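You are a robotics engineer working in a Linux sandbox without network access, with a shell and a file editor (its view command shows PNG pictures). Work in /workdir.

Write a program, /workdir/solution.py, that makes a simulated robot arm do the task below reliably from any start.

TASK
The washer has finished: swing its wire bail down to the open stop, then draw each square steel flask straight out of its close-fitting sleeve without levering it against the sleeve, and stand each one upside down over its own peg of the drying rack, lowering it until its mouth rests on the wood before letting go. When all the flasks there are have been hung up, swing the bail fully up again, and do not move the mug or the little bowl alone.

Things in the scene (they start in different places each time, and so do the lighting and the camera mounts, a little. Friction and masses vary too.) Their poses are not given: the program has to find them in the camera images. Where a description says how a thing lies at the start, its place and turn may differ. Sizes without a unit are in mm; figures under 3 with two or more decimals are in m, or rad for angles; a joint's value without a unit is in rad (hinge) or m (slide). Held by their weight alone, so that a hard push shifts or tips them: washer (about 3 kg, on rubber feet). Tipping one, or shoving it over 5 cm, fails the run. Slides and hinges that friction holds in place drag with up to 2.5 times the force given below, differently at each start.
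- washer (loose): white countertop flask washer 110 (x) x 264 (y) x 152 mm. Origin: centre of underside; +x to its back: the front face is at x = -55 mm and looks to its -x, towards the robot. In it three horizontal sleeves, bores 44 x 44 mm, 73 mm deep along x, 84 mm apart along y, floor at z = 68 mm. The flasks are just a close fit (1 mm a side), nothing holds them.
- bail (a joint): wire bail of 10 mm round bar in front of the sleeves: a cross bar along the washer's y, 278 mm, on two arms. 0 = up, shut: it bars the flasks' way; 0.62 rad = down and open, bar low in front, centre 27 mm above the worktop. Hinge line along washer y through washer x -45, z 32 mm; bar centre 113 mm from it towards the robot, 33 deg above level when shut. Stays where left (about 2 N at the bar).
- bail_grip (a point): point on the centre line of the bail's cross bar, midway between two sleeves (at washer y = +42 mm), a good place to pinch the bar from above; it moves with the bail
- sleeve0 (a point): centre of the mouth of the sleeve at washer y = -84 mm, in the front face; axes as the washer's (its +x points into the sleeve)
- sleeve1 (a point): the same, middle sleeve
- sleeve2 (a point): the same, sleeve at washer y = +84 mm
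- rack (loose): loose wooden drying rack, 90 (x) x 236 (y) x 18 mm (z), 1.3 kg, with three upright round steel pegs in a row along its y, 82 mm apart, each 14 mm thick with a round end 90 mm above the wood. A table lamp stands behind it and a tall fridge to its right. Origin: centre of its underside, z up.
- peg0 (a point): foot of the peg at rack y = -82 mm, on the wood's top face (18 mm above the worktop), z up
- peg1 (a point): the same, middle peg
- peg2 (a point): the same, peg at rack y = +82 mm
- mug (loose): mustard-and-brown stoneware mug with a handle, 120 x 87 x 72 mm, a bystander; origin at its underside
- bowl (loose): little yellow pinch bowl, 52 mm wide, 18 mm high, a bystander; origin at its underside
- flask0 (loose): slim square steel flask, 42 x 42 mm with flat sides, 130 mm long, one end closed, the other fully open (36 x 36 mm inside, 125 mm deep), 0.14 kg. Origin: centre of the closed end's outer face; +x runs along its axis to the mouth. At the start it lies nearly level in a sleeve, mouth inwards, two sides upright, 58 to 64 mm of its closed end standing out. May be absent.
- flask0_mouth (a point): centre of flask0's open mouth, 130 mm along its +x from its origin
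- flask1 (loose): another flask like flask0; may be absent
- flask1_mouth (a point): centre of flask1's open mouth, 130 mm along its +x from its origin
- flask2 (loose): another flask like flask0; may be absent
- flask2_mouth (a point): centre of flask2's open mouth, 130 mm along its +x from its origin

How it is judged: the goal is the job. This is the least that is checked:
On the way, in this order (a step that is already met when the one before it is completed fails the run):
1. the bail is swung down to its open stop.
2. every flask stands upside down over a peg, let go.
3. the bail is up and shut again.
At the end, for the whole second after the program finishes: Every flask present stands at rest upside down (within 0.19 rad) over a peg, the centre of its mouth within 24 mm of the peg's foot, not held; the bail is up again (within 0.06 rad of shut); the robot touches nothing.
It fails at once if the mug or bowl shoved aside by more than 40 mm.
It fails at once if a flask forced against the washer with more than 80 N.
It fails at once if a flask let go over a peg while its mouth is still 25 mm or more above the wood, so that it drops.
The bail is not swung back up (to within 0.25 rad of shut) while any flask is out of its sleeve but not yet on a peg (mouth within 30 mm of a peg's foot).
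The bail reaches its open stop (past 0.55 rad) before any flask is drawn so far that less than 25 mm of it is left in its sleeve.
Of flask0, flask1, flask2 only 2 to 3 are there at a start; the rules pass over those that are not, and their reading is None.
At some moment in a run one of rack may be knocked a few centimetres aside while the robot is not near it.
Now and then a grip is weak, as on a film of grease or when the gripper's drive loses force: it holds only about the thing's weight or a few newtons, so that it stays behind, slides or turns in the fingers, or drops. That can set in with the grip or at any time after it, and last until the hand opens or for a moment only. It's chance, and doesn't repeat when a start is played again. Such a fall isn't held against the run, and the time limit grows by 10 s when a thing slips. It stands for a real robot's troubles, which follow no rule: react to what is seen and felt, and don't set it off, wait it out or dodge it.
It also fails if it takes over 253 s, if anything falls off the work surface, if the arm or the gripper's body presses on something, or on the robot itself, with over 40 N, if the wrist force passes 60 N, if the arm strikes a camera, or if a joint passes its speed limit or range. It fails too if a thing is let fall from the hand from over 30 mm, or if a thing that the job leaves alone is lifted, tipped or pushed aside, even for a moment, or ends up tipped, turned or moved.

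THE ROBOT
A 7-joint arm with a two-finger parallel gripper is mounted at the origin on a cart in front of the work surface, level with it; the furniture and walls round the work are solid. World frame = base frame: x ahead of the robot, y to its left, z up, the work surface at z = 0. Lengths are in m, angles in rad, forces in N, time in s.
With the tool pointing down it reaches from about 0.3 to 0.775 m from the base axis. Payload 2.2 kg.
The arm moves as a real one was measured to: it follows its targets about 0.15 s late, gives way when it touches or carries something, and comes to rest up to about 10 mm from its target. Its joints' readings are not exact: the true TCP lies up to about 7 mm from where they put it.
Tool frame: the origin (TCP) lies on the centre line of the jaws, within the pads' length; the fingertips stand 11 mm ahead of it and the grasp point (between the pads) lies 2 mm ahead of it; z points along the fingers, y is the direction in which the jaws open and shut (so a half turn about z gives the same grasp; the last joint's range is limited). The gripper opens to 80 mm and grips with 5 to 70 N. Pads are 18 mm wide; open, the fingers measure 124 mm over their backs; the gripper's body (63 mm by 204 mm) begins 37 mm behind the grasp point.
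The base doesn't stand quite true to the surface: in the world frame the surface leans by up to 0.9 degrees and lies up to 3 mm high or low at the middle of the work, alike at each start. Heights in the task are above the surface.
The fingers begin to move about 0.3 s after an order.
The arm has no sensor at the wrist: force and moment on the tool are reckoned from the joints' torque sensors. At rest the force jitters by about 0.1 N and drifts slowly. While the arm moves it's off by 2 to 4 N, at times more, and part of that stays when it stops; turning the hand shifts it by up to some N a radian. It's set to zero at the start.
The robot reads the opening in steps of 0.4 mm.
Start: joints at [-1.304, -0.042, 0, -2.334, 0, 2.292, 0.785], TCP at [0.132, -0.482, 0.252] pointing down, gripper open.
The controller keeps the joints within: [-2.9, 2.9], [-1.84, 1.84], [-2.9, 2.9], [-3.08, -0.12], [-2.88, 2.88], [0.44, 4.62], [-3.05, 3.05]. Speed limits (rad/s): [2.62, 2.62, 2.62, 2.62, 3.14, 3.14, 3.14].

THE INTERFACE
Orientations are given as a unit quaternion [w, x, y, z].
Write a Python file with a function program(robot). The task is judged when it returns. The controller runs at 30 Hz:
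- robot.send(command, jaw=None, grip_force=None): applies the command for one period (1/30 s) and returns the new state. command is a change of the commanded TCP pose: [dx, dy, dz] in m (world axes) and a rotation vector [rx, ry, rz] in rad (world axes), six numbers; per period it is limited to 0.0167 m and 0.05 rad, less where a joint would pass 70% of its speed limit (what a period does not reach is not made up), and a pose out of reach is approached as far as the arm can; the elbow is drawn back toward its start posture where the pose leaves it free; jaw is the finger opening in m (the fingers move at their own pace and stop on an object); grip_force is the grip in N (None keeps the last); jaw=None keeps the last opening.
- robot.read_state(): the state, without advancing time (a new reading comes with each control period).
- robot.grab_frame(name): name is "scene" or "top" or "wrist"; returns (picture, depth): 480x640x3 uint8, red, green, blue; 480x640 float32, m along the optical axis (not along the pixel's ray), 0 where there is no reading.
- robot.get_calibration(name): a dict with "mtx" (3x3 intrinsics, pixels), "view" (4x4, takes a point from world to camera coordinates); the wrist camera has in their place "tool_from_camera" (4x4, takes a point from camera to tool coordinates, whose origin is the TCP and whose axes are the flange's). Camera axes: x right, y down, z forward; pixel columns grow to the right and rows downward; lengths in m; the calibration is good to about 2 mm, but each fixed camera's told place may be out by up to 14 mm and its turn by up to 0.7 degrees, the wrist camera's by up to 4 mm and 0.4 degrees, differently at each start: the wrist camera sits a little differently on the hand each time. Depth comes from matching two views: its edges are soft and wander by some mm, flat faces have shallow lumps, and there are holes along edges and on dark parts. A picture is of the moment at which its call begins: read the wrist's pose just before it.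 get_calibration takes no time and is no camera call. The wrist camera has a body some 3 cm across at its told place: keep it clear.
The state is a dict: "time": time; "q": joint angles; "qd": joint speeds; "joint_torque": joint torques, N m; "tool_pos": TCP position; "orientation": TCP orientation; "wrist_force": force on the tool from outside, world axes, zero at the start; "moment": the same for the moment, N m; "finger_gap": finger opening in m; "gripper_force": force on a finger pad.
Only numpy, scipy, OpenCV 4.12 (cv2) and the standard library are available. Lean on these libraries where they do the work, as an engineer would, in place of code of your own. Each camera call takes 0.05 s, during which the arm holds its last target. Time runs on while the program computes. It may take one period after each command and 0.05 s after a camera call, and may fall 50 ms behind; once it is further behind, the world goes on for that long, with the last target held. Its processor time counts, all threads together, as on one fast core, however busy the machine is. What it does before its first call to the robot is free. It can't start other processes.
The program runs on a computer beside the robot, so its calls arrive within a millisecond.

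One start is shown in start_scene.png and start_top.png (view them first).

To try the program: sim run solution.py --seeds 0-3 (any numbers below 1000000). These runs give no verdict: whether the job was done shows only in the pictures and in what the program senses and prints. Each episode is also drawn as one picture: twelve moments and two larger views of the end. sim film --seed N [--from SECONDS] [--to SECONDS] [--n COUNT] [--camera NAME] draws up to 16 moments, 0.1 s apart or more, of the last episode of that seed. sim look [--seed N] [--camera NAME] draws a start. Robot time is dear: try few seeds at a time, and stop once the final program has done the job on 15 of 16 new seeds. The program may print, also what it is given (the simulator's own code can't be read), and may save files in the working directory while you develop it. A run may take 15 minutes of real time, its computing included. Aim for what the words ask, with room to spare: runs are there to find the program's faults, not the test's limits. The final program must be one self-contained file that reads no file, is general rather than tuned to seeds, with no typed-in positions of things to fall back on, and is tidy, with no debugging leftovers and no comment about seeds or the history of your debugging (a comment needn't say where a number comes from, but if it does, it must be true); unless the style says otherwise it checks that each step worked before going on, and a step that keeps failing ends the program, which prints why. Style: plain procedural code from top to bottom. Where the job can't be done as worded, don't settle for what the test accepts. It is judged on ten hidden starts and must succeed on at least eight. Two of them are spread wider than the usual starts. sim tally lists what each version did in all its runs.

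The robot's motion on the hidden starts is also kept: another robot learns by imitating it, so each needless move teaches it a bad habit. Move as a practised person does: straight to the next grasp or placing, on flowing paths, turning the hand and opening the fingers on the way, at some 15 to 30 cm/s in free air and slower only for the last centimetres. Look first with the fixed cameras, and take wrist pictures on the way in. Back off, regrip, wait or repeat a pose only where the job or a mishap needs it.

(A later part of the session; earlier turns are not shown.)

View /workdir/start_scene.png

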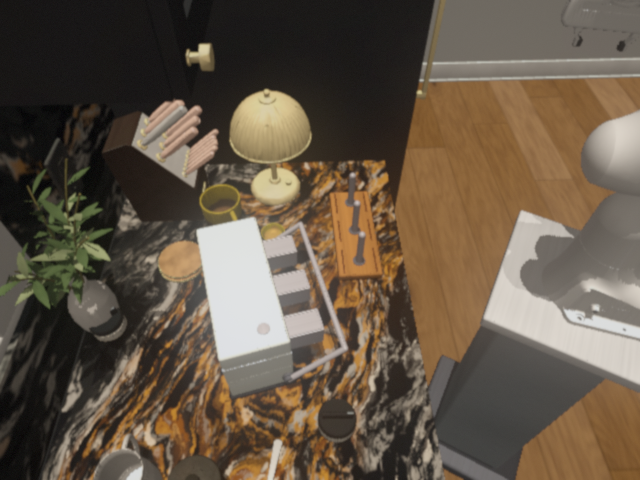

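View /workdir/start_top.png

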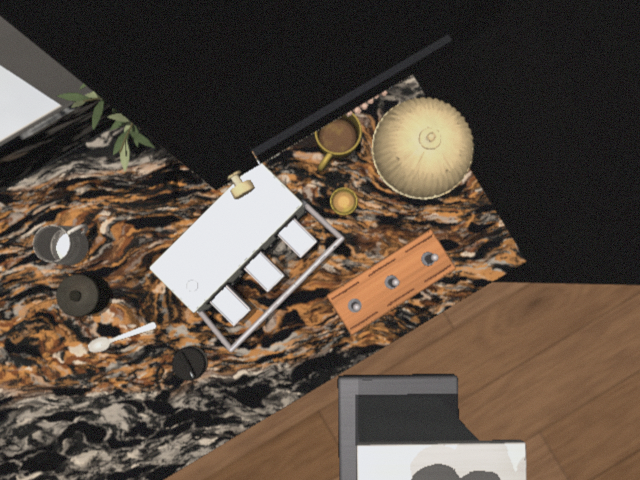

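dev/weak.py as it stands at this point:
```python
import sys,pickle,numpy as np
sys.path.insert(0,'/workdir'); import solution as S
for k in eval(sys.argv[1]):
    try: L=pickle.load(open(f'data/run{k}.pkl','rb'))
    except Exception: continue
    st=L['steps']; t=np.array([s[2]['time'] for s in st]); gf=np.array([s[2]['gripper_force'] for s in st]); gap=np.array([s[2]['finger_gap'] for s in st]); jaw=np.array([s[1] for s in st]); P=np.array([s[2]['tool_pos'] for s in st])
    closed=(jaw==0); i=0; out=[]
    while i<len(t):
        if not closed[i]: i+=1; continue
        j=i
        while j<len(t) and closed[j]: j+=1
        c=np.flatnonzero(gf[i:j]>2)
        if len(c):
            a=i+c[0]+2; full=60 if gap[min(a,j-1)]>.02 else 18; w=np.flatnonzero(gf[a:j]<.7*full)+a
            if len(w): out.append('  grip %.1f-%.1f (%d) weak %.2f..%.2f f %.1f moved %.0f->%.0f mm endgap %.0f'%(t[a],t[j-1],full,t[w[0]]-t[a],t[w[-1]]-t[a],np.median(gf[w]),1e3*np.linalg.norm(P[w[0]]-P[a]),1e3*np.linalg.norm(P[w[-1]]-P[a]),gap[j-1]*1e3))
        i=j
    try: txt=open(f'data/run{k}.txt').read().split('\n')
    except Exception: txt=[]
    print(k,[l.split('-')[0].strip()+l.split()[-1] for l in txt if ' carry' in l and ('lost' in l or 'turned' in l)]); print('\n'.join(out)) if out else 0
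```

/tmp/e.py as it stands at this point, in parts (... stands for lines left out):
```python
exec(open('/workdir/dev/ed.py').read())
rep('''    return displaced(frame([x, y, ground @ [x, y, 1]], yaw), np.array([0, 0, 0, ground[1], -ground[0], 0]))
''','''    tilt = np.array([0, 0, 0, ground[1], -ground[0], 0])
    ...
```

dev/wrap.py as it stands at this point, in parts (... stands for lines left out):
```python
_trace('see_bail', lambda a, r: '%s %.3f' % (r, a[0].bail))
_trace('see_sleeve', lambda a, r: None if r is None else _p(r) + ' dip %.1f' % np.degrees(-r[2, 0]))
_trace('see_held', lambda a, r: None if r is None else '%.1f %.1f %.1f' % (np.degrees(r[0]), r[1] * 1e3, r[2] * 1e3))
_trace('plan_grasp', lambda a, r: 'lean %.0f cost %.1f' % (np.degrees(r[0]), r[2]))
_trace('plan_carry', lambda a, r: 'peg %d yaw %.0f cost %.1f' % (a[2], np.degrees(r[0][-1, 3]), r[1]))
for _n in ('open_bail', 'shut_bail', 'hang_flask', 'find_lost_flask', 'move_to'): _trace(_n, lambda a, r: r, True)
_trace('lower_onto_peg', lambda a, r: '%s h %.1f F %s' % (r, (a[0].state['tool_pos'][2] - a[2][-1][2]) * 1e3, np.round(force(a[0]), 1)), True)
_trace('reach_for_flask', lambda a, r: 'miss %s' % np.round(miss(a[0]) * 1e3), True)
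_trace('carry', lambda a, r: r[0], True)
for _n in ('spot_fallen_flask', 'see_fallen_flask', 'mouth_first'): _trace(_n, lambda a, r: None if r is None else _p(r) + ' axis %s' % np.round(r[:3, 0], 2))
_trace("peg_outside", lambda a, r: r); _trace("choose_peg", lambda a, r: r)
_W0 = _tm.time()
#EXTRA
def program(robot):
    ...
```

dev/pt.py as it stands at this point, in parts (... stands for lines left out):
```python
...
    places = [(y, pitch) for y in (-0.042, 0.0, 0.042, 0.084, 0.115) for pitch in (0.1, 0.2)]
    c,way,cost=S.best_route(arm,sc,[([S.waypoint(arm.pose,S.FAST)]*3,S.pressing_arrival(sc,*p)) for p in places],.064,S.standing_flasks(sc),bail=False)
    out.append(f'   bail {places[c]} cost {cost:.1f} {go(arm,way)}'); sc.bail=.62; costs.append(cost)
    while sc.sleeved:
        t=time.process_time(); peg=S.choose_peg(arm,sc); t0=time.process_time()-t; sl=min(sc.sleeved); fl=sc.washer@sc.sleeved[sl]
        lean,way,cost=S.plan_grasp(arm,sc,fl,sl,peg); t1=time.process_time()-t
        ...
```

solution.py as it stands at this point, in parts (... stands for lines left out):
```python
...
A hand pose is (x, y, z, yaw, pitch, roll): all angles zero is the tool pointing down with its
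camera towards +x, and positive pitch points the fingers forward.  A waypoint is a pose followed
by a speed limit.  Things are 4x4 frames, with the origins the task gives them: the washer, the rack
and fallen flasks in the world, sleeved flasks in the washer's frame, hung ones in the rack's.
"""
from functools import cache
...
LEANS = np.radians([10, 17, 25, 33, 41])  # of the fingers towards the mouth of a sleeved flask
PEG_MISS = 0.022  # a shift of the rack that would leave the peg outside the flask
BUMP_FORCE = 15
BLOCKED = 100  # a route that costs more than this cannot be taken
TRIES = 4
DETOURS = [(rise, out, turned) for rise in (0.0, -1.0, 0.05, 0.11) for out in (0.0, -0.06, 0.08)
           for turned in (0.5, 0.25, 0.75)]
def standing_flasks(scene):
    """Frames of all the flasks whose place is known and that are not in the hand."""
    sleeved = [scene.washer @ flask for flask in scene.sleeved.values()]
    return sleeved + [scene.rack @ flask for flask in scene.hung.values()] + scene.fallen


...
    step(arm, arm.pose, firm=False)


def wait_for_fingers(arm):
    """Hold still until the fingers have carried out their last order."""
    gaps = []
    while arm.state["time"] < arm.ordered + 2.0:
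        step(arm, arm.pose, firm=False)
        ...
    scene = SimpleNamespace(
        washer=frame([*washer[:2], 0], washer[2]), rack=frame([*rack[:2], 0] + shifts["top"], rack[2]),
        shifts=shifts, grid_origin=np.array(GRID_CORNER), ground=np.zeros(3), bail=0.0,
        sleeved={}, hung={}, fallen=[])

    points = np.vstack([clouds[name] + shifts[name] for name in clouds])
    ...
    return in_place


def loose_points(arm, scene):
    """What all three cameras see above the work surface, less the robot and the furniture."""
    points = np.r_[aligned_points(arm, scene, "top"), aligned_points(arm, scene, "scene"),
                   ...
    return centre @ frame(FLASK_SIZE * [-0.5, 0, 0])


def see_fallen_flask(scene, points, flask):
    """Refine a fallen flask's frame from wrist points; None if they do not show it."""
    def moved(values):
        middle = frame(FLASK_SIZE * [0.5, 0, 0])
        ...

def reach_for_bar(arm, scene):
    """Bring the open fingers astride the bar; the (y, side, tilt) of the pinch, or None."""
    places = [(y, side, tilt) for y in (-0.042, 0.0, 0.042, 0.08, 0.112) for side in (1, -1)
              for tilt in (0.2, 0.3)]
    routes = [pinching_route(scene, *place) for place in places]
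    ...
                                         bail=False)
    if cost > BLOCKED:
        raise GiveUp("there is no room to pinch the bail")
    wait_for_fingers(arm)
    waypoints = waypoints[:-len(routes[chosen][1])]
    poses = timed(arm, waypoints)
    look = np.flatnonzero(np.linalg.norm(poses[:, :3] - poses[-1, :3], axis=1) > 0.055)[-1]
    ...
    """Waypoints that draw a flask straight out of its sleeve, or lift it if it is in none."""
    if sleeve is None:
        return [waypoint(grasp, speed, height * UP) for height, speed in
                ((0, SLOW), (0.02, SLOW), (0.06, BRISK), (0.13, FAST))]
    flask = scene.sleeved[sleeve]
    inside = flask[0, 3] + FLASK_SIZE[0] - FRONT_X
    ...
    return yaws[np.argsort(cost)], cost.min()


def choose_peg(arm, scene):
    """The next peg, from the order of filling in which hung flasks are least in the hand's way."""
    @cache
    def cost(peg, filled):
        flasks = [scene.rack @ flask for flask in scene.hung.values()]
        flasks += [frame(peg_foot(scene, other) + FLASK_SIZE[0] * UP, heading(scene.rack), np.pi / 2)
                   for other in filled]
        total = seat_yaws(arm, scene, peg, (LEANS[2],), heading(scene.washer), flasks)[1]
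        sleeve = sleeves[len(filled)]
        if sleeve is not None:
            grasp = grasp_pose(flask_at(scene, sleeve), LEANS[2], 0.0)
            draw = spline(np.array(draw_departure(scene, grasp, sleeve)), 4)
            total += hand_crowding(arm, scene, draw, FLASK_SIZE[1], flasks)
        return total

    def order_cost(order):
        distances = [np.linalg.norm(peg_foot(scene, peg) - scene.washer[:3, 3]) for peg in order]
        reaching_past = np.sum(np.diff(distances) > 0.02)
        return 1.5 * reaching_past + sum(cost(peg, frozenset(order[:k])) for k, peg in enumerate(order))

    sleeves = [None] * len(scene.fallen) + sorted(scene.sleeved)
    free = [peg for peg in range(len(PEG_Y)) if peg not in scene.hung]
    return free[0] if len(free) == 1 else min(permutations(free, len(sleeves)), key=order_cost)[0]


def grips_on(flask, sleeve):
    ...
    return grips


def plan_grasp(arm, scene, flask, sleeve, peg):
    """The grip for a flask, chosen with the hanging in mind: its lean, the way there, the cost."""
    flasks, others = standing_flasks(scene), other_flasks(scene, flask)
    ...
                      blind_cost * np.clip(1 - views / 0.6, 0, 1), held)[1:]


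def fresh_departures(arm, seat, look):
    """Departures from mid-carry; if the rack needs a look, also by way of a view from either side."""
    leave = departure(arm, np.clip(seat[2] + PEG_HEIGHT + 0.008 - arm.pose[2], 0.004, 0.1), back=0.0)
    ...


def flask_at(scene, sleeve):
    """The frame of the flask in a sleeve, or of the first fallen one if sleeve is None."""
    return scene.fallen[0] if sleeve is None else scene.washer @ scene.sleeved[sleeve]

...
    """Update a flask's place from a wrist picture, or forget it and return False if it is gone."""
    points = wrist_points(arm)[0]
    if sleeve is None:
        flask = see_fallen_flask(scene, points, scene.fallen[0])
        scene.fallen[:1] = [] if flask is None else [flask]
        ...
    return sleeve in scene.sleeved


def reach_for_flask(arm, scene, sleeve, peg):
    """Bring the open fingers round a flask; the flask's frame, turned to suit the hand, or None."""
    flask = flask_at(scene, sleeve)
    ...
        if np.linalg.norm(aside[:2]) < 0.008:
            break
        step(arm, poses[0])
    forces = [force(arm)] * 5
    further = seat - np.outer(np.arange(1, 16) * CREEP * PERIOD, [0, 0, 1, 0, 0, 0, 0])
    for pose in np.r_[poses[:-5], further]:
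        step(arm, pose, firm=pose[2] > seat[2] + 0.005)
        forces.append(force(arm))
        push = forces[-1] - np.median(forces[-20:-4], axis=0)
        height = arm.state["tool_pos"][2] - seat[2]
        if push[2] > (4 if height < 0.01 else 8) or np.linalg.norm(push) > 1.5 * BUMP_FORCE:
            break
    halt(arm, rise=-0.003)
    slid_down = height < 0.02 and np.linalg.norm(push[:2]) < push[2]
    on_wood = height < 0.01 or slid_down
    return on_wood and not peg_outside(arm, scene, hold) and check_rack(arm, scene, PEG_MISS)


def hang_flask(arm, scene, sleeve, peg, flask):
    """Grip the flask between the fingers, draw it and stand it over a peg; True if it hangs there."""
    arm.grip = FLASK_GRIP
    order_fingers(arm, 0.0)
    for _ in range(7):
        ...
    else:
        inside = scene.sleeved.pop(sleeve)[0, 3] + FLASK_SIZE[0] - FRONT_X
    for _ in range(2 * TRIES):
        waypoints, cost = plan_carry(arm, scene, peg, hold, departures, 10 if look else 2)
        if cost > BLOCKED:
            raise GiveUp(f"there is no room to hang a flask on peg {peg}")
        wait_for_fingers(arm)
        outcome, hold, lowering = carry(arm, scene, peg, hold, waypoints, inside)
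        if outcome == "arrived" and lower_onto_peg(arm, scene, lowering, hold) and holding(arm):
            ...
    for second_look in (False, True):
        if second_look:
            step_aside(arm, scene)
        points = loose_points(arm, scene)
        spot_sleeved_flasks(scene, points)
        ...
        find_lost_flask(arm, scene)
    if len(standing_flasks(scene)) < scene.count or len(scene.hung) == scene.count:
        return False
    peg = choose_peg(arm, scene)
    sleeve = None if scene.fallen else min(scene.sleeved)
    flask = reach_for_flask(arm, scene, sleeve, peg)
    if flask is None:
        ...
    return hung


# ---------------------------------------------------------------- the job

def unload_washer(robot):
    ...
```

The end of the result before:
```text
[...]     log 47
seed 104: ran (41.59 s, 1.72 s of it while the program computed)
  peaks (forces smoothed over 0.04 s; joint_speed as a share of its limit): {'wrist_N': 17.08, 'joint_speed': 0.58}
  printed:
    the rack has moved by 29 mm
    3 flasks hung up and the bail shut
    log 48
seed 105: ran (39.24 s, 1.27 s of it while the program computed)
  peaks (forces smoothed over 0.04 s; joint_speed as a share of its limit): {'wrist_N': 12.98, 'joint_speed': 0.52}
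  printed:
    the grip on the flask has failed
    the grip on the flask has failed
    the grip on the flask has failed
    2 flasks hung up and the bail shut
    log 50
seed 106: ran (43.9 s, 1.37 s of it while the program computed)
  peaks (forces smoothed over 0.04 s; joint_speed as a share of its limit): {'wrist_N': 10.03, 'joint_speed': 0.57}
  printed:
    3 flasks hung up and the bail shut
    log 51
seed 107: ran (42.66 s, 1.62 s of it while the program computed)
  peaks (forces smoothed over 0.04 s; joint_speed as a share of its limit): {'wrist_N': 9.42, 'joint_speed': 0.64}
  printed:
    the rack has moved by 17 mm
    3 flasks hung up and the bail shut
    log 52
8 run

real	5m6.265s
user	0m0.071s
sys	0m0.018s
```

```bash
cd /workdir && cat data/run45.txt; grep -vE "see_held|see_washer" data/run47.txt | sed -n '8,60p'; grep -vE "see_held|see_washer|see_rack|check_rack" data/run50.txt; python3 dev/weak.py "range(45,53)"; ls -t pics | head -8
```

```bash
cd /workdir && cp $(ls -t pics/film_*_102.png | head -1) pics/hm.png
```

View /workdir/pics/hm.png

```text
  0.0-  0.0 w  1 start_arm [4ms] 
  0.0-  0.0 w  7 survey [632ms] W 462.3 338.4 0.0 y40.90 R 514.8 110.7 0.0 y-63.94 [0, 1, 2]
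  3.8-  3.8 w 13 see_washer [37ms] True 462.4 332.7 1.3 y41.87
  3.8-  3.8 w 13 see_rack [8ms] True 514.1 106.5 2.4 y-62.78
  4.1-  4.1 w 14 see_washer [19ms] True 462.6 332.6 1.4 y41.90
  5.8-  5.8 w 18 see_bail [4ms] True 0.620
  0.0-  5.8 w 18 open_bail [870ms] True
  5.8-  5.8 w 18 choose_peg [87ms] 2
  5.8-  5.8 w 18 plan_grasp [278ms] lean 17 cost 54.0
  7.2-  7.2 w 21 see_washer [22ms] True 462.7 331.7 0.7 y41.97
  7.2-  7.2 w 21 see_sleeve [0ms] -115.2 -84.0 87.7 y0.00 dip -1.6
  5.8-  7.8 w 22 reach_for_flask [512ms] miss [ 2.  1. -4. 14.  1.  7.]
  8.1-  8.1 w 23 check_rack [60ms] True 514.1 106.5 2.4 y-62.78
  8.1-  8.1 w 23 plan_carry [226ms] peg 2 yaw -150 cost 306.7
  7.4-  7.4 w 22 see_sleeve [4ms] -112.8 -84.0 87.3 y0.00 dip -1.8
  6.0-  8.1 w 23 reach_for_flask [508ms] miss [-3.  0. -3.  3.  4.  1.]
  8.3-  8.3 w 24 check_rack [56ms] True 525.2 10.9 3.1 y12.98
  8.3-  8.3 w 25 plan_carry [228ms] peg 0 yaw 138 cost 7.8
 10.3- 10.3 w 30 see_rack [0ms] True 525.2 10.9 3.1 y12.98
 11.7- 11.7 w 33 see_rack [4ms] True 527.3 9.9 2.8 y13.11
 12.5- 12.5 w 35 see_rack [4ms] True 527.3 9.9 2.8 y13.11
  8.7- 12.8 w 35 carry [548ms] arrived
 12.8- 12.8 w 37 check_rack [57ms] True 527.3 9.9 2.8 y13.11
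 14.4- 14.4 w 40 peg_outside [15ms] False
 14.4- 14.4 w 41 check_rack [66ms] True 527.3 9.9 2.8 y13.11
 12.8- 14.4 w 41 lower_onto_peg [280ms] True h -1.7 F [-6.9 -0.2  0.1]
  8.1- 14.4 w 41 hang_flask [1152ms] True
 14.5- 14.5 w 41 choose_peg [33ms] 1
 14.5- 14.5 w 41 plan_grasp [306ms] lean 17 cost 12.4
 18.1- 18.1 w 48 see_sleeve [0ms] -113.2 0.0 87.5 y0.00 dip -1.7
 14.5- 18.8 w 49 reach_for_flask [804ms] miss [  1.   1.  -1.   4.   2. -19.]
 19.1- 19.1 w 51 check_rack [87ms] True 527.3 9.9 2.8 y13.11
 19.1- 19.1 w 51 plan_carry [368ms] peg 1 yaw 131 cost 7.7
 21.1- 21.1 w 57 see_rack [4ms] True 527.3 9.9 2.8 y13.11
 22.4- 22.4 w 59 see_rack [0ms] True 527.6 11.1 2.5 y13.57
 23.1- 23.1 w 61 see_rack [4ms] True 527.6 11.1 2.5 y13.57
 19.4- 23.4 w 62 carry [578ms] arrived
 23.4- 23.4 w 63 check_rack [55ms] True 527.6 11.1 2.5 y13.57
 25.0- 25.0 w 67 peg_outside [21ms] False
 25.0- 25.0 w 68 check_rack [70ms] True 527.6 11.1 2.5 y13.57
 23.4- 25.0 w 68 lower_onto_peg [309ms] True h -2.2 F [-9.  -1.1  7.6]
 18.8- 25.0 w 68 hang_flask [1385ms] True
 25.1- 25.1 w 68 choose_peg [1ms] 2
 25.1- 25.1 w 69 plan_grasp [318ms] lean 17 cost 11.4
 28.6- 28.6 w 74 see_sleeve [1ms] -112.5 84.0 87.5 y0.00 dip -1.7
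 25.1- 29.3 w 75 reach_for_flask [820ms] miss [  2.   0.  -2.   1.  -4. -13.]
 29.6- 29.6 w 77 check_rack [58ms] True 527.6 11.1 2.5 y13.57
 29.6- 29.6 w 78 plan_carry [295ms] peg 2 yaw 163 cost 7.2
 31.6- 31.6 w 84 see_rack [0ms] True 527.6 11.1 2.5 y13.57
 33.0- 33.0 w 88 see_rack [4ms] True 527.6 11.1 2.5 y13.57
 34.0- 34.0 w 91 see_rack [0ms] True 527.6 11.1 2.5 y13.57
 29.9- 34.3 w 92 carry [746ms] arrived
 34.3- 34.3 w 93 check_rack [61ms] True 527.6 11.1 2.5 y13.57
 34.3- 34.7 w 94 lower_onto_peg [96ms] False h 86.6 F [-7.  -2.2  4.3]
 34.8- 34.8 w 95 check_rack [60ms] False 517.9 30.9 2.5 y15.27
 34.8- 34.8 w 96 plan_carry [310ms] peg 2 yaw 162 cost 14.4
 35.6- 35.6 w 98 see_rack [4ms] True 517.9 30.9 2.5 y15.27
 35.8- 35.8 w 99 see_rack [4ms] True 517.9 30.9 2.5 y15.27
 34.8- 36.0 w100 carry [236ms] arrived
 36.0- 36.0 w101 check_rack [61ms] True 517.9 30.9 2.5 y15.27
 37.7- 37.7 w105 peg_outside [21ms] False
 37.7- 37.7 w106 check_rack [80ms] True 517.9 30.9 2.5 y15.27
 36.0- 37.7 w106 lower_onto_peg [344ms] True h -2.3 F [-4.7 -0.8  0.1]
 29.3- 37.7 w106 hang_flask [2216ms] True
 40.7- 40.7 w112 see_bail [4ms] True 0.620
 41.5- 41.5 w115 check_rack [66ms] True 517.9 30.9 2.5 y15.27
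 45.0- 45.0 w123 see_bail [12ms] True 0.000
  0.0-  0.0 w  1 start_arm [3ms] 
  0.0-  0.0 w  7 survey [848ms] W 567.3 410.6 0.0 y38.05 R 503.6 78.3 0.0 y33.19 [0, 2]
  6.2-  6.2 w 25 see_bail [4ms] True 0.620
  0.0-  6.2 w 25 open_bail [1093ms] True
  6.2-  6.2 w 25 choose_peg [68ms] 1
  6.2-  6.2 w 25 plan_grasp [299ms] lean 25 cost 7.9
  7.6-  7.6 w 30 see_sleeve [0ms] -113.5 -84.0 87.3 y0.00 dip -1.6
  6.2-  8.5 w 31 reach_for_flask [610ms] miss [ 4.  1. -2.  1. -5.  6.]
  8.7-  8.7 w 36 plan_carry [271ms] peg 1 yaw 167 cost 7.5
  9.1-  9.2 w 38 carry [80ms] lost
  8.5-  9.3 w 38 hang_flask [479ms] False
 10.0- 10.0 w 41 see_sleeve [0ms] -105.0 -84.0 87.2 y0.00 dip -1.8
 10.0- 10.0 w 41 choose_peg [88ms] 1
 10.0- 10.6 w 42 reach_for_flask [71ms] miss [-1. -4. -0. -3. -1. -2.]
 10.9- 10.9 w 45 plan_carry [332ms] peg 1 yaw 95 cost 6.9
 11.2- 11.4 w 48 carry [108ms] lost
 10.6- 11.5 w 52 hang_flask [586ms] False
 12.2- 12.2 w 55 see_sleeve [0ms] -95.0 -84.0 87.5 y0.00 dip -1.6
 12.2- 12.2 w 55 choose_peg [108ms] 1
 12.2- 12.8 w 57 reach_for_flask [90ms] miss [ 1. -3. -4. -3.  3. -3.]
 13.1- 13.1 w 60 plan_carry [311ms] peg 1 yaw 159 cost 7.7
 13.4- 13.6 w 62 carry [83ms] lost
 12.8- 13.7 w 62 hang_flask [562ms] False
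 14.4- 14.4 w 65 see_sleeve [2ms] -86.9 -84.0 87.7 y0.00 dip -1.8
 14.4- 14.4 w 65 choose_peg [120ms] 1
 14.4- 15.0 w 66 reach_for_flask [77ms] miss [-1. -4. -2. -5.  4. -3.]
 15.3- 15.3 w 69 plan_carry [363ms] peg 1 yaw 95 cost 7.2
 15.6- 19.4 w 82 carry [634ms] arrived
 21.3- 21.3 w 90 peg_outside [32ms] False
 19.4- 21.3 w 94 lower_onto_peg [443ms] True h -13.8 F [-1.7 -1.  -2.3]
 15.0- 21.3 w 94 hang_flask [1588ms] True
 21.4- 21.4 w 94 choose_peg [16ms] 2
 21.4- 21.4 w 94 plan_grasp [336ms] lean 25 cost 9.2
 24.4- 24.4 w101 see_sleeve [4ms] -113.8 84.0 87.3 y0.00 dip -1.6
 21.4- 25.1 w102 reach_for_flask [915ms] miss [ 4.  0.  0.  6. -1. -7.]
 25.4- 25.4 w106 plan_carry [389ms] peg 2 yaw 87 cost 5.9
 25.7- 29.1 w117 carry [566ms] arrived
 30.7- 30.7 w125 peg_outside [30ms] False
 29.1- 30.7 w127 lower_onto_peg [394ms] True h -2.8 F [-1.5 -1.   1.3]
 25.1- 30.7 w127 hang_flask [1494ms] True
 33.4- 33.4 w134 see_bail [4ms] True 0.620
 37.7- 37.7 w144 see_bail [8ms] True 0.000
 37.7- 37.7 w144 see_bail [12ms] True 0.000
 30.9- 37.7 w144 shut_bail [1609ms] True
45 []
46 []
47 []
48 []
49 []
50 ['9.1lost', '11.2lost', '13.4lost']
  grip 9.1-9.3 (60) weak 0.13..0.23 f 9.9 moved 1->2 mm endgap 42
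  grip 11.3-11.5 (60) weak 0.13..0.27 f 4.1 moved 0->2 mm endgap 42
  grip 13.4-13.7 (60) weak 0.17..0.27 f 6.6 moved 0->1 mm endgap 42
51 []
52 []
film_94_107.png
film_94_106.png
film_94_105.png
film_94_104.png
film_94_103.png
film_94_102.png
film_94_101.png
film_94_100.png
```

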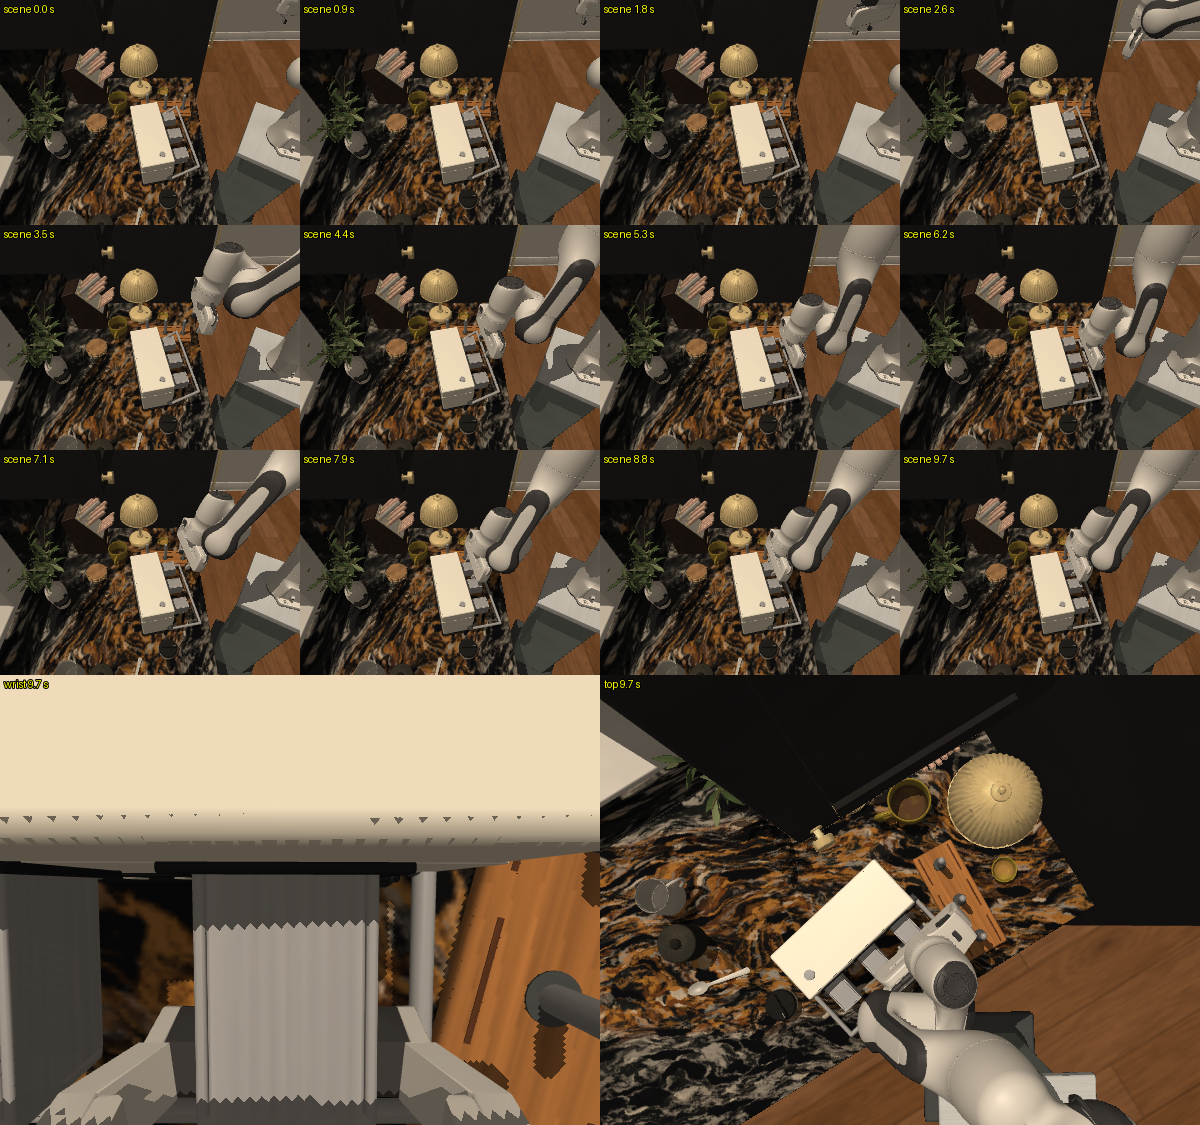

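```bash
cd /workdir && grep -h see_sleeve data/run{29..52}.txt | grep -v None | cut -c30- | tr -s ' ' | cut -d' ' -f3 | sort -n | tr '\n' ' '; echo; grep -hE "plan_grasp.*lean (33|41)" -A2 data/run{29..52}.txt | grep -E "lean|see_sleeve"; grep -h lower_onto data/run{29..52}.txt | grep -o "True h [-0-9.]*" | cut -d' ' -f3 | sort -n | tr '\n' ' '
cp solution.py dev/sol_before_relay.py
cat > /tmp/e.py <<'E'
exec(open('/workdir/dev/ed.py').read())
rep("scene.fallen","scene.loose"); rep("fallen=[])","loose=[])"); rep("loose_points","stray_points")
rep('''and fallen flasks in the world, sleeved flasks in the washer's frame, hung ones in the rack's.''',
'''and loose flasks (out of their sleeves and yet to be picked up) in the world, sleeved flasks in the
washer's frame, hung ones in the rack's.  A loose flask's sleeve is None.''')
rep("see_fallen_flask","see_loose_flask"); rep("Refine a fallen flask's frame","Refine a loose flask's frame")
rep("or of the first fallen one if","or of the first loose one if")
rep("((0, SLOW), (0.02, SLOW), (0.06, BRISK), (0.13, FAST))","((0, SLOW), (0.025, SLOW), (0.07, BRISK), (0.14, BRISK))")
rep("BLOCKED = 100  # a route that costs more than this cannot be taken\n","TIGHT, BLOCKED = 25, 100  # costs above which a route is avoided, and cannot be taken\n")
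rep('''def choose_peg(arm, scene):
    """The next peg, from the order of filling in which hung flasks are least in the hand's way."""''','''def peg_order(arm, scene):
    """The free pegs, in the order of filling in which hung flasks are least in the hand's way."""''')
rep('''        total = seat_yaws(arm, scene, peg, (LEANS[2],), heading(scene.washer), flasks)[1]
        sleeve = sleeves[len(filled)]
        if sleeve is not None:
            grasp = grasp_pose(flask_at(scene, sleeve), LEANS[2], 0.0)
''','''        sleeve = sleeves[len(filled)]
        lean = np.pi / 2 if sleeve is None else np.median(LEANS)
        total = seat_yaws(arm, scene, peg, (lean,), heading(scene.washer), flasks)[1]
        if sleeve is not None:
            grasp = grasp_pose(flask_at(scene, sleeve), lean, 0.0)
''')
rep('''    def order_cost(order):
        distances''','''    def order_cost(pegs):
        order = pegs[:len(sleeves)]
        distances''')
rep('''    return free[0] if len(free) == 1 else min(permutations(free, len(sleeves)), key=order_cost)[0]
''','''    return free if len(free) == 1 else list(min(permutations(free), key=order_cost))
''')
between("def plan_grasp(","def fresh_departures(",'''def hanging_costs(arm, scene, flask, sleeve, grips, peg):
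    """What it would cost, with each of the grips, to take a flask to a peg."""
    others = other_flasks(scene, flask)
    routes = np.array([route(departure(arm), grasp_arrival(grasp, 0.5)) for _, grasp in grips])
    joints = predict(arm.state["q"], spline(routes, 8))[0][:, -1]
    which, carries = [], []
    for k, (lean, grasp) in enumerate(grips):
        for yaw in seat_yaws(arm, scene, peg, (lean,), grasp[3], others)[0][:4]:
            which.append(k)
            carries.append(route(draw_departure(scene, grasp, sleeve),
                                 seat_arrival(seat_pose(scene, peg, (lean,), yaw))))
    held = np.array([in_hand(grips[k][0]) for k in which])
    costs = route_costs(arm, scene, joints[which], np.array(carries), FLASK_SIZE[1], others, held)
    return costs.reshape(len(grips), -1).min(1)


def plan_grasp(arm, scene, sleeve, pegs):
    """The lean and the waypoints with which to take a flask to the first peg that has room, or None.

    That peg is put first in the list."""
    flask = flask_at(scene, sleeve)
    grips = grips_on(flask, sleeve)
    if not grips:
        raise GiveUp("the flask lies so that the hand cannot take it")
    costs = {}
    for peg in pegs:
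        if flask_distance(flask, peg_foot(scene, peg) + PEG_HEIGHT * UP) > 0:
            costs[peg] = hanging_costs(arm, scene, flask, sleeve, grips, peg)
            if costs[peg].min() < TIGHT:
                break
    peg = min(costs, key=lambda tried: costs[tried].min())
    if costs[peg].min() > TIGHT and scene.hung and sleeve is not None:
        return None
    pegs.sort(key=lambda other: other != peg)
    slants = (0.2, 0.8)
    options = [(departure(arm), grasp_arrival(grasp, slant)) for _, grasp in grips for slant in slants]
    later = np.repeat(np.minimum(costs[peg], BLOCKED / 2), len(slants))
    chosen, waypoints, cost = best_route(arm, scene, options, FLASK_JAW, standing_flasks(scene), later)
    if cost > BLOCKED:
        raise GiveUp("there is no room for the hand to take the next flask")
    return grips[chosen // len(slants)][0], waypoints


def plan_regrip(arm, scene, sleeve):
    """The lean and the waypoints for a sleeved flask that the hand is in line with already, or None."""
    if sleeve is None:
        return None
    flask = flask_at(scene, sleeve)
    lean, _, beside = hold_of(flask, tool_frame(arm.state))
    grasp = grasp_pose(flask, lean, arm.pose[3])
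    if (abs(beside) > 0.015 or abs(grasp[3] - arm.pose[3]) > 0.1
            or np.linalg.norm(grasp[:3] - arm.pose[:3]) > 0.06):
        return None
    return lean, np.linspace(waypoint(arm.pose, BRISK), waypoint(grasp, SLOW), 3)


def plan_carry(arm, scene, pegs, hold, departures, blind_cost):
    """The first of the pegs that the held flask can be taken to, and the way by one of the departures.

    A way on which the wrist camera never sees the pegs costs blind_cost more."""
    flasks = standing_flasks(scene)
    for peg in pegs:
        yaws = seat_yaws(arm, scene, peg, hold, arm.pose[3], flasks)[0][:8]
        options = [(leave, seat_arrival(seat_pose(scene, peg, hold, yaw)))
                   for leave in departures for yaw in yaws]
        views = [peg_view(arm, scene, spline(route(*option), 3), hold).max() for option in options]
        blindness = blind_cost * np.clip(1 - np.array(views) / 0.6, 0, 1)
        held = np.array([in_hand(*hold)] * len(options))
        _, waypoints, cost = best_route(arm, scene, options, FLASK_SIZE[1], flasks, blindness, held)
        if cost < BLOCKED:
            return peg, waypoints
    raise GiveUp("there is no room to hang the flask on any free peg")


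''')
between("def reach_for_flask(","    wait_for_fingers(arm)\n    poses = timed(arm, waypoints)\n    planned",'''def reach_for_flask(arm, scene, sleeve, lean, waypoints):
    """Bring the open fingers round a flask; the flask's frame, turned to suit the hand, or None."""
    flask = flask_at(scene, sleeve)
''')
rep("def hang_flask(arm, scene, sleeve, peg, flask):","def hang_flask(arm, scene, sleeve, pegs, flask):")
rep('''        waypoints, cost = plan_carry(arm, scene, peg, hold, departures, 10 if look else 2)
        if cost > BLOCKED:
            raise GiveUp(f"there is no room to hang a flask on peg {peg}")
''','''        peg, waypoints = plan_carry(arm, scene, pegs, hold, departures, 10 if look else 2)
''')
between("    peg = choose_peg(arm, scene)\n","# ---------------------------------------------------------------- the job",'''    sleeve = None if scene.loose else min(scene.sleeved)
    pegs = peg_order(arm, scene)
    plan = plan_regrip(arm, scene, sleeve) or plan_grasp(arm, scene, sleeve, pegs)
    if plan is None:
        print("no room for the hand beside the free peg; moving a hung flask there from above")
        scene.loose.append(scene.rack @ scene.hung.popitem()[1])
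        return False
    flask = reach_for_flask(arm, scene, sleeve, *plan)
    if flask is None:
        return False
    before = scene.sleeved.get(sleeve)
    hung = hang_flask(arm, scene, sleeve, pegs, flask)
    order_fingers(arm, FLASK_JAW)
    if not hung:
        wait_for_fingers(arm)
        flask = None if sleeve is None else see_sleeve(scene, wrist_points(arm)[0], sleeve)
        if flask is not None:
            # From so near its end may be out of view, and pulling has not made it stand out less.
            scene.sleeved[sleeve] = before if before[0, 3] < flask[0, 3] else flask
    return hung


''')
between("    forces = [force(arm)] * 5\n","def hang_flask(",'''    forces = [force(arm)] * 5
    further = seat - np.outer(np.arange(0.001, 0.025, CREEP * PERIOD), [0, 0, 1, 0, 0, 0, 0])
    for pose in np.r_[poses[:-5], further]:
        step(arm, pose, firm=pose[2] > seat[2] + 0.005)
        forces.append(force(arm))
        push = forces[-1] - np.median(forces[-20:-4], axis=0)
        height = arm.state["tool_pos"][2] - seat[2]
        bearing = push[2] > (4 if height < 0.01 else 8)
        if bearing or np.linalg.norm(push) > 1.5 * BUMP_FORCE:
            break
    halt(arm, rise=-0.003)
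    slid_in_fingers = height < 0.02 and np.linalg.norm(push[:2]) < push[2]
    too_weak_to_feel = height < -0.01 and arm.state["gripper_force"] < FLASK_GRIP / 2
    on_wood = (bearing and (height < 0.01 or slid_in_fingers)) or too_weak_to_feel
    return on_wood and not peg_outside(arm, scene, hold) and check_rack(arm, scene, PEG_MISS)


''')
save()
s=open('/workdir/dev/wrap.py').read()
s=s.replace("'lean %.0f cost %.1f' % (np.degrees(r[0]), r[2])","None if r is None else 'lean %.0f pegs %s' % (np.degrees(r[0]), a[3])").replace("'peg %d yaw %.0f cost %.1f' % (a[2], np.degrees(r[0][-1, 3]), r[1])","'peg %d yaw %.0f' % (r[0], np.degrees(r[1][-1, 3]))").replace('"choose_peg"','"peg_order"').replace("see_fallen_flask","see_loose_flask").replace("_W0 = _tm.time()","_trace('best_route', lambda a, r: 'cost %.1f' % r[2]); _trace('hanging_costs', lambda a, r: '%d %s' % (a[5], np.round(r))); _W0 = _tm.time()")
open('/workdir/dev/wrap.py','w').write(s)
s=open('/workdir/dev/pt.py').read()
i=s.index("    while sc.sleeved:"); j=s.index("    places = [(y, side")
s=s[:i]+'''    br=S.best_route; last=[0]
    def rec(*a,**k):
        r=br(*a,**k); last[0]=r[2]; return r
    S.best_route=rec; n=0
    try:
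      while sc.sleeved or sc.loose:
        n+=1; assert n<9
        t=time.process_time(); pegs=S.peg_order(arm,sc); sl=None if sc.loose else min(sc.sleeved); o=list(pegs)
        plan=S.plan_grasp(arm,sc,sl,pegs); t1=time.process_time()-t
        if plan is None: out.append('   RELAY'); sc.loose.append(sc.rack@sc.hung.popitem()[1]); costs.append(20); continue
        lean,way=plan; cost=last[0]
        d1=detail(arm,sc,way,.064,S.standing_flasks(sc)); r1=go(arm,way)
        leave=S.draw_departure(sc,arm.pose,sl); sc.loose.pop() if sl is None else sc.sleeved.pop(sl); hold=np.array([lean,S.GRIP_INSET,0]); t=time.process_time()
        peg,way=S.plan_carry(arm,sc,pegs,hold,[leave],2); t2=time.process_time()-t; c2=last[0]
        d2=detail(arm,sc,way,.042,S.standing_flasks(sc),held=S.in_hand(lean)); r2=go(arm,way); costs+=[cost,c2]; T+=float(r1.split()[0][1:])+float(r2.split()[0][1:])
        out.append(f'   sl{sl} {o} lean {np.degrees(lean):.0f} cost {cost:.1f} {d1} {r1} | peg {peg} yaw {np.degrees(way[-1,3]):.0f} cost {c2:.1f} {d2} {r2} [{t1:.2f} {t2:.2f}]')
        sc.hung[peg]=np.linalg.inv(sc.rack)@S.hand_frames(arm.pose)@S.in_hand(lean)
    except (S.GiveUp,AssertionError) as e: out.append('   GIVEUP %s'%e); costs.append(200)
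    S.best_route=br
'''+s[j:]
s=s.replace("    if k>=40:\n","""    sc.loose=[]
    if k>=300:
        r=np.random.default_rng(k); sc=pickle.load(open('/workdir/data/run%d.pkl'%(45,30)[k%2],'rb'))['scene']; sc.grid=sc.grid.astype(float); sc.loose=[]; sc.hung={}; sc.bail=0; sc.count=3; sc.sleeved=dict.fromkeys(range(3))
        if k>301: sc.rack=S.frame(sc.rack[:3,3]+[*r.uniform(-.025,.02,1),*r.uniform(-.03,.008,1),0],S.heading(sc.rack)+r.uniform(-.1,.25))
    elif k>=40:
""")
open('/workdir/dev/pt.py','w').write(s)
E
python3 /tmp/e.py; export OMP_NUM_THREADS=1; echo; python3 dev/pt.py "range(300,316)" 16 | cut -c1-220
```

```text
-84.0 -84.0 -84.0 -84.0 -84.0 -84.0 -84.0 -84.0 -84.0 -84.0 -84.0 -84.0 -84.0 -84.0 -84.0 -84.0 -84.0 -84.0 -84.0 -84.0 -84.0 -84.0 -84.0 -84.0 -84.0 -84.0 0.0 0.0 0.0 0.0 0.0 0.0 0.0 0.0 0.0 0.0 0.0 0.0 0.0 0.0 0.0 0.0 84.0 84.0 84.0 84.0 84.0 84.0 84.0 84.0 84.0 84.0 84.0 84.0 84.0 84.0 84.0 84.0 84.0 84.0 
  6.0-  6.0 w 20 plan_grasp [559ms] lean 41 cost 15.1
  8.1-  8.1 w 30 see_sleeve [0ms] -118.1 -84.0 86.8 y0.00 dip -1.8
 14.2- 14.2 w 66 plan_grasp [508ms] lean 33 cost 8.9
 17.5- 17.5 w 74 see_sleeve [0ms] -119.2 84.0 87.7 y0.00 dip -1.8
 27.9- 27.9 w127 plan_grasp [511ms] lean 41 cost 11.5
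 32.5- 32.5 w141 see_sleeve [4ms] -116.6 84.0 87.2 y0.00 dip -1.7
  5.9-  5.9 w 35 plan_grasp [506ms] lean 33 cost 8.3
  7.5-  7.5 w 41 see_sleeve [0ms] -113.3 -84.0 87.6 y0.00 dip -1.7
 23.4- 23.4 w 68 plan_grasp [427ms] lean 33 cost 8.9
 26.6- 26.6 w 74 see_sleeve [0ms] -115.5 84.0 87.7 y0.00 dip -1.8
 14.9- 14.9 w 55 plan_grasp [342ms] lean 33 cost 10.6
 19.0- 19.0 w 63 see_sleeve [0ms] -118.3 0.0 87.5 y0.00 dip -1.8
 25.5- 25.5 w 93 plan_grasp [306ms] lean 33 cost 8.7
 28.7- 28.7 w 99 see_sleeve [0ms] -116.7 84.0 87.6 y0.00 dip -1.8
-13.8 -6.5 -6.2 -4.9 -4.5 -4.4 -4.2 -4.1 -4.0 -3.7 -3.5 -3.3 -3.1 -3.1 -3.0 -2.9 -2.8 -2.7 -2.7 -2.6 -2.5 -2.5 -2.4 -2.3 -2.3 -2.3 -2.2 -2.2 -2.2 -2.2 -2.1 -2.0 -1.7 -1.7 -1.6 -1.5 -1.3 -1.2 -0.9 -0.9 -0.8 -0.5 -0.5 -0.1 0.1 0.1 0.2 0.3 0.5 0.7 1.3 1.4 1.7 
300 W [0.46 0.33] 42 R [0.51 0.11] -63
   bail (-0.042, 0.2) cost 10.0 T4.9 dx0.08 miss0.004 slack0.18@4
   sl0 [2, 1, 0] lean 17 cost 13.5 [7, 12, 15, 53, 85, 159] T1.4 dx0.06 miss0.001 slack0.29@4 | peg 1 yaw -126 cost 11.6 [25, 11, 15, 40, 51, 140, 18] T5.5 dx0.03 miss0.011 slack0.24@4 [0.82 0.34]
   sl1 [0, 2] lean 10 cost 14.0 [7, 13, 9, 49, 51, 191] T3.8 dx0.08 miss0.007 slack0.38@4 | peg 0 yaw 130 cost 8.1 [17, 23, 17, 42, 46, 133, 17] T4.6 dx0.05 miss0.004 slack0.21@4 [0.45 0.30]
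   RELAY
   slNone [2, 0] lean 90 cost 10.0 [7, 19, 35, 43, 64, 156] T2.7 dx0.21 miss0.005 slack0.48@4 | peg 2 yaw 120 cost 5.5 [10, 16, 83, 24, 100, 228, 21] T3.7 dx0.19 miss0.000 slack0.50@4 [0.55 0.27]
   sl2 [0] lean 10 cost 13.0 [7, 13, 9, 36, 111, 182] T2.4 dx0.08 miss0.003 slack0.37@4 | peg 0 yaw 130 cost 7.9 [17, 27, 17, 42, 46, 116, 17] T4.6 dx0.05 miss0.004 slack0.21@4 [0.31 0.28]
   shut (0.08, 1, 0.3) cost 6.1 [-5, 11, 53, 43, 54, 128] T3.3 dx0.09 miss0.006 slack0.24@4
302 W [0.46 0.33] 42 R [0.52 0.1 ] -48
   bail (-0.042, 0.2) cost 9.6 T4.9 dx0.08 miss0.004 slack0.18@4
   sl0 [1, 0, 2] lean 17 cost 14.2 [7, 12, 18, 53, 85, 159] T1.4 dx0.06 miss0.001 slack0.29@4 | peg 1 yaw 178 cost 12.8 [25, 9, 31, 56, 58, 140, 17] T5.3 dx0.03 miss0.020 slack0.09@5 [0.46 0.29]
   sl1 [0, 2] lean 10 cost 14.8 [7, 13, 12, 49, 64, 174] T3.5 dx0.09 miss0.012 slack0.09@5 | peg 0 yaw 170 cost 8.8 [25, 23, 19, 51, 17, 111, 14] T5.2 dx0.05 miss0.016 slack0.20@5 [0.35 0.29]
   RELAY
   slNone [2, 0] lean 90 cost 9.6 [8, 19, 51, 56, 33, 113] T3.0 dx0.12 miss0.013 slack0.20@5 | peg 2 yaw 112 cost 5.0 [12, 17, 91, 36, 92, 246, 21] T3.5 dx0.19 miss0.000 slack0.56@4 [0.60 0.23]
   sl2 [0] lean 10 cost 13.1 [8, 13, 12, 43, 114, 182] T2.3 dx0.08 miss0.002 slack0.37@4 | peg 0 yaw 170 cost 9.1 [25, 37, 19, 51, 16, 92, 17] T5.4 dx0.05 miss0.019 slack0.20@5 [0.29 0.24]
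   shut (0.0, 1, 0.3) cost 6.5 [-5, 11, 51, 52, 33, 114] T3.6 dx0.07 miss0.011 slack0.21@5
304 W [0.46 0.33] 42 R [0.51 0.11] -61
   bail (-0.042, 0.2) cost 9.9 T4.9 dx0.08 miss0.004 slack0.18@4
   sl0 [2, 1, 0] lean 10 cost 13.3 [7, 13, 12, 49, 85, 159] T1.3 dx0.06 miss0.001 slack0.29@4 | peg 1 yaw 178 cost 9.8 [25, 7, 21, 35, 54, 156, 15] T5.3 dx0.07 miss0.018 slack0.12@5 [0.56 0.28]
   sl1 [0, 2] lean 10 cost 13.2 [7, 13, 12, 43, 58, 164] T3.5 dx0.10 miss0.013 slack0.12@5 | peg 0 yaw 130 cost 7.6 [19, 21, 21, 40, 50, 133, 17] T4.6 dx0.05 miss0.004 slack0.21@4 [0.35 0.28]
   RELAY
   slNone [2, 0] lean 75 cost 9.0 [8, 15, 36, 41, 48, 150] T2.0 dx0.16 miss0.006 slack0.44@4 | peg 2 yaw 162 cost 5.2 [19, 14, 22, 63, 84, 185, 21] T3.5 dx0.17 miss0.000 slack0.45@4 [0.71 0.36]
   sl2 [0] lean 10 cost 12.4 [8, 13, 12, 49, 116, 185] T2.9 dx0.09 miss0.003 slack0.37@4 | peg 0 yaw 130 cost 7.7 [19, 21, 21, 40, 50, 120, 17] T4.6 dx0.05 miss0.004 slack0.21@4 [0.33 0.25]
   shut (0.08, 1, 0.3) cost 6.1 [-5, 11, 56, 41, 58, 128] T3.3 dx0.09 miss0.006 slack0.24@4
306 W [0.46 0.33] 42 R [0.49 0.09] -66
   bail (-0.042, 0.2) cost 10.0 T4.9 dx0.08 miss0.004 slack0.18@4
   sl0 [2, 1, 0] lean 33 cost 20.7 [7, 12, 18, 53, 76, 157] T1.9 dx0.06 miss0.003 slack0.29@4 | peg 2 yaw 211 cost 20.3 [15, 0, 2, 51, 20, 98, 20] T6.0 dx0.02 miss0.033 slack0.16@4 [0.54 0.26]
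   sl1 [1, 0] lean 10 cost 21.5 [7, 4, 10, 35, 52, 179] T3.7 dx0.04 miss0.034 slack0.22@5 | peg 1 yaw 170 cost 12.6 [25, 6, 16, 39, 35, 120, 16] T5.2 dx0.03 miss0.016 slack0.22@4 [0.33 0.26]
   sl2 [0] lean 10 cost 13.3 [8, 13, 10, 46, 35, 138] T3.4 dx0.08 miss0.012 slack0.28@5 | peg 0 yaw 122 cost 8.0 [17, 16, 16, 54, 52, 116, 18] T4.5 dx0.05 miss0.004 slack0.21@4 [0.30 0.26]
   shut (0.08, 1, 0.3) cost 6.1 [-5, 11, 54, 52, 65, 128] T3.3 dx0.09 miss0.006 slack0.24@4
308 W [0.46 0.33] 42 R [0.52 0.1 ] -51
   bail (-0.042, 0.2) cost 9.8 T4.9 dx0.08 miss0.004 slack0.18@4
   sl0 [2, 1, 0] lean 10 cost 13.7 [7, 13, 12, 49, 85, 159] T1.3 dx0.06 miss0.001 slack0.29@4 | peg 1 yaw 170 cost 10.2 [25, 2, 20, 51, 43, 152, 15] T5.1 dx0.07 miss0.009 slack0.28@5 [0.56 0.26]
   sl1 [0, 2] lean 10 cost 13.3 [7, 8, 12, 49, 61, 167] T3.3 dx0.09 miss0.011 slack0.28@5 | peg 0 yaw 170 cost 8.6 [25, 23, 20, 42, 12, 92, 17] T5.2 dx0.05 miss0.016 slack0.19@5 [0.32 0.25]
   RELAY
   slNone [2, 0] lean 90 cost 9.9 [8, 19, 54, 51, 33, 107] T3.0 dx0.12 miss0.013 slack0.19@5 | peg 2 yaw 144 cost 5.0 [10, 20, 91, 31, 100, 240, 21] T3.6 dx0.19 miss0.000 slack0.54@4 [0.49 0.25]
   sl2 [0] lean 10 cost 14.3 [8, 13, 12, 42, 111, 182] T2.7 dx0.08 miss0.003 slack0.37@4 | peg 0 yaw 170 cost 9.2 [25, 37, 20, 42, 23, 99, 14] T5.4 dx0.05 miss0.019 slack0.20@5 [0.32 0.27]
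   shut (0.0, 1, 0.3) cost 6.7 [-5, 11, 54, 52, 28, 108] T3.7 dx0.07 miss0.011 slack0.20@4
310 W [0.46 0.33] 42 R [0.51 0.11] -55
   bail (-0.042, 0.2) cost 9.4 T4.9 dx0.08 miss0.004 slack0.18@4
   sl0 [2, 1, 0] lean 17 cost 13.1 [7, 12, 19, 53, 85, 159] T1.4 dx0.06 miss0.001 slack0.29@4 | peg 1 yaw 178 cost 11.6 [25, 10, 32, 49, 53, 140, 17] T5.3 dx0.03 miss0.020 slack0.12@5 [0.53 0.27]
   sl1 [0, 2] lean 10 cost 13.4 [7, 13, 13, 49, 59, 169] T3.5 dx0.09 miss0.012 slack0.12@5 | peg 0 yaw 138 cost 8.2 [18, 23, 19, 59, 26, 127, 17] T4.7 dx0.05 miss0.005 slack0.21@4 [0.33 0.26]
   RELAY
   slNone [2, 0] lean 75 cost 9.6 [7, 15, 40, 60, 31, 128] T2.1 dx0.15 miss0.007 slack0.38@4 | peg 2 yaw 114 cost 5.2 [11, 18, 18, 36, 76, 179, 21] T3.5 dx0.15 miss0.000 slack0.44@4 [0.48 0.30]
   sl2 [0] lean 10 cost 11.9 [5, 13, 13, 49, 114, 184] T2.2 dx0.08 miss0.002 slack0.37@4 | peg 0 yaw 138 cost 8.1 [18, 23, 19, 59, 26, 118, 17] T4.7 dx0.05 miss0.005 slack0.21@4 [0.29 0.31]
   shut (0.08, 1, 0.3) cost 6.2 [-5, 11, 57, 52, 33, 128] T3.3 dx0.09 miss0.006 slack0.24@4
312 W [0.46 0.33] 42 R [0.51 0.09] -57
   bail (-0.042, 0.2) cost 10.2 T4.9 dx0.08 miss0.004 slack0.18@4
   GIVEUP there is no room to hang the flask on any free peg
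   shut (-0.042, 1, 0.3) cost 179.1 [7, -7, 38, 30, 40, 133] T3.8 dx0.04 miss0.022 slack0.27@4
314 W [0.46 0.33] 42 R [0.53 0.1 ] -53
   bail (-0.042, 0.2) cost 10.2 T4.9 dx0.08 miss0.004 slack0.18@4
   GIVEUP there is no room to hang the flask on any free peg
   shut (-0.042, 1, 0.3) cost 179.1 [7, -7, 37, 30, 40, 133] T3.8 dx0.04 miss0.022 slack0.27@4
infeasible [312, 314] of 16 mean cost 10.33 T/flask 8.16
```

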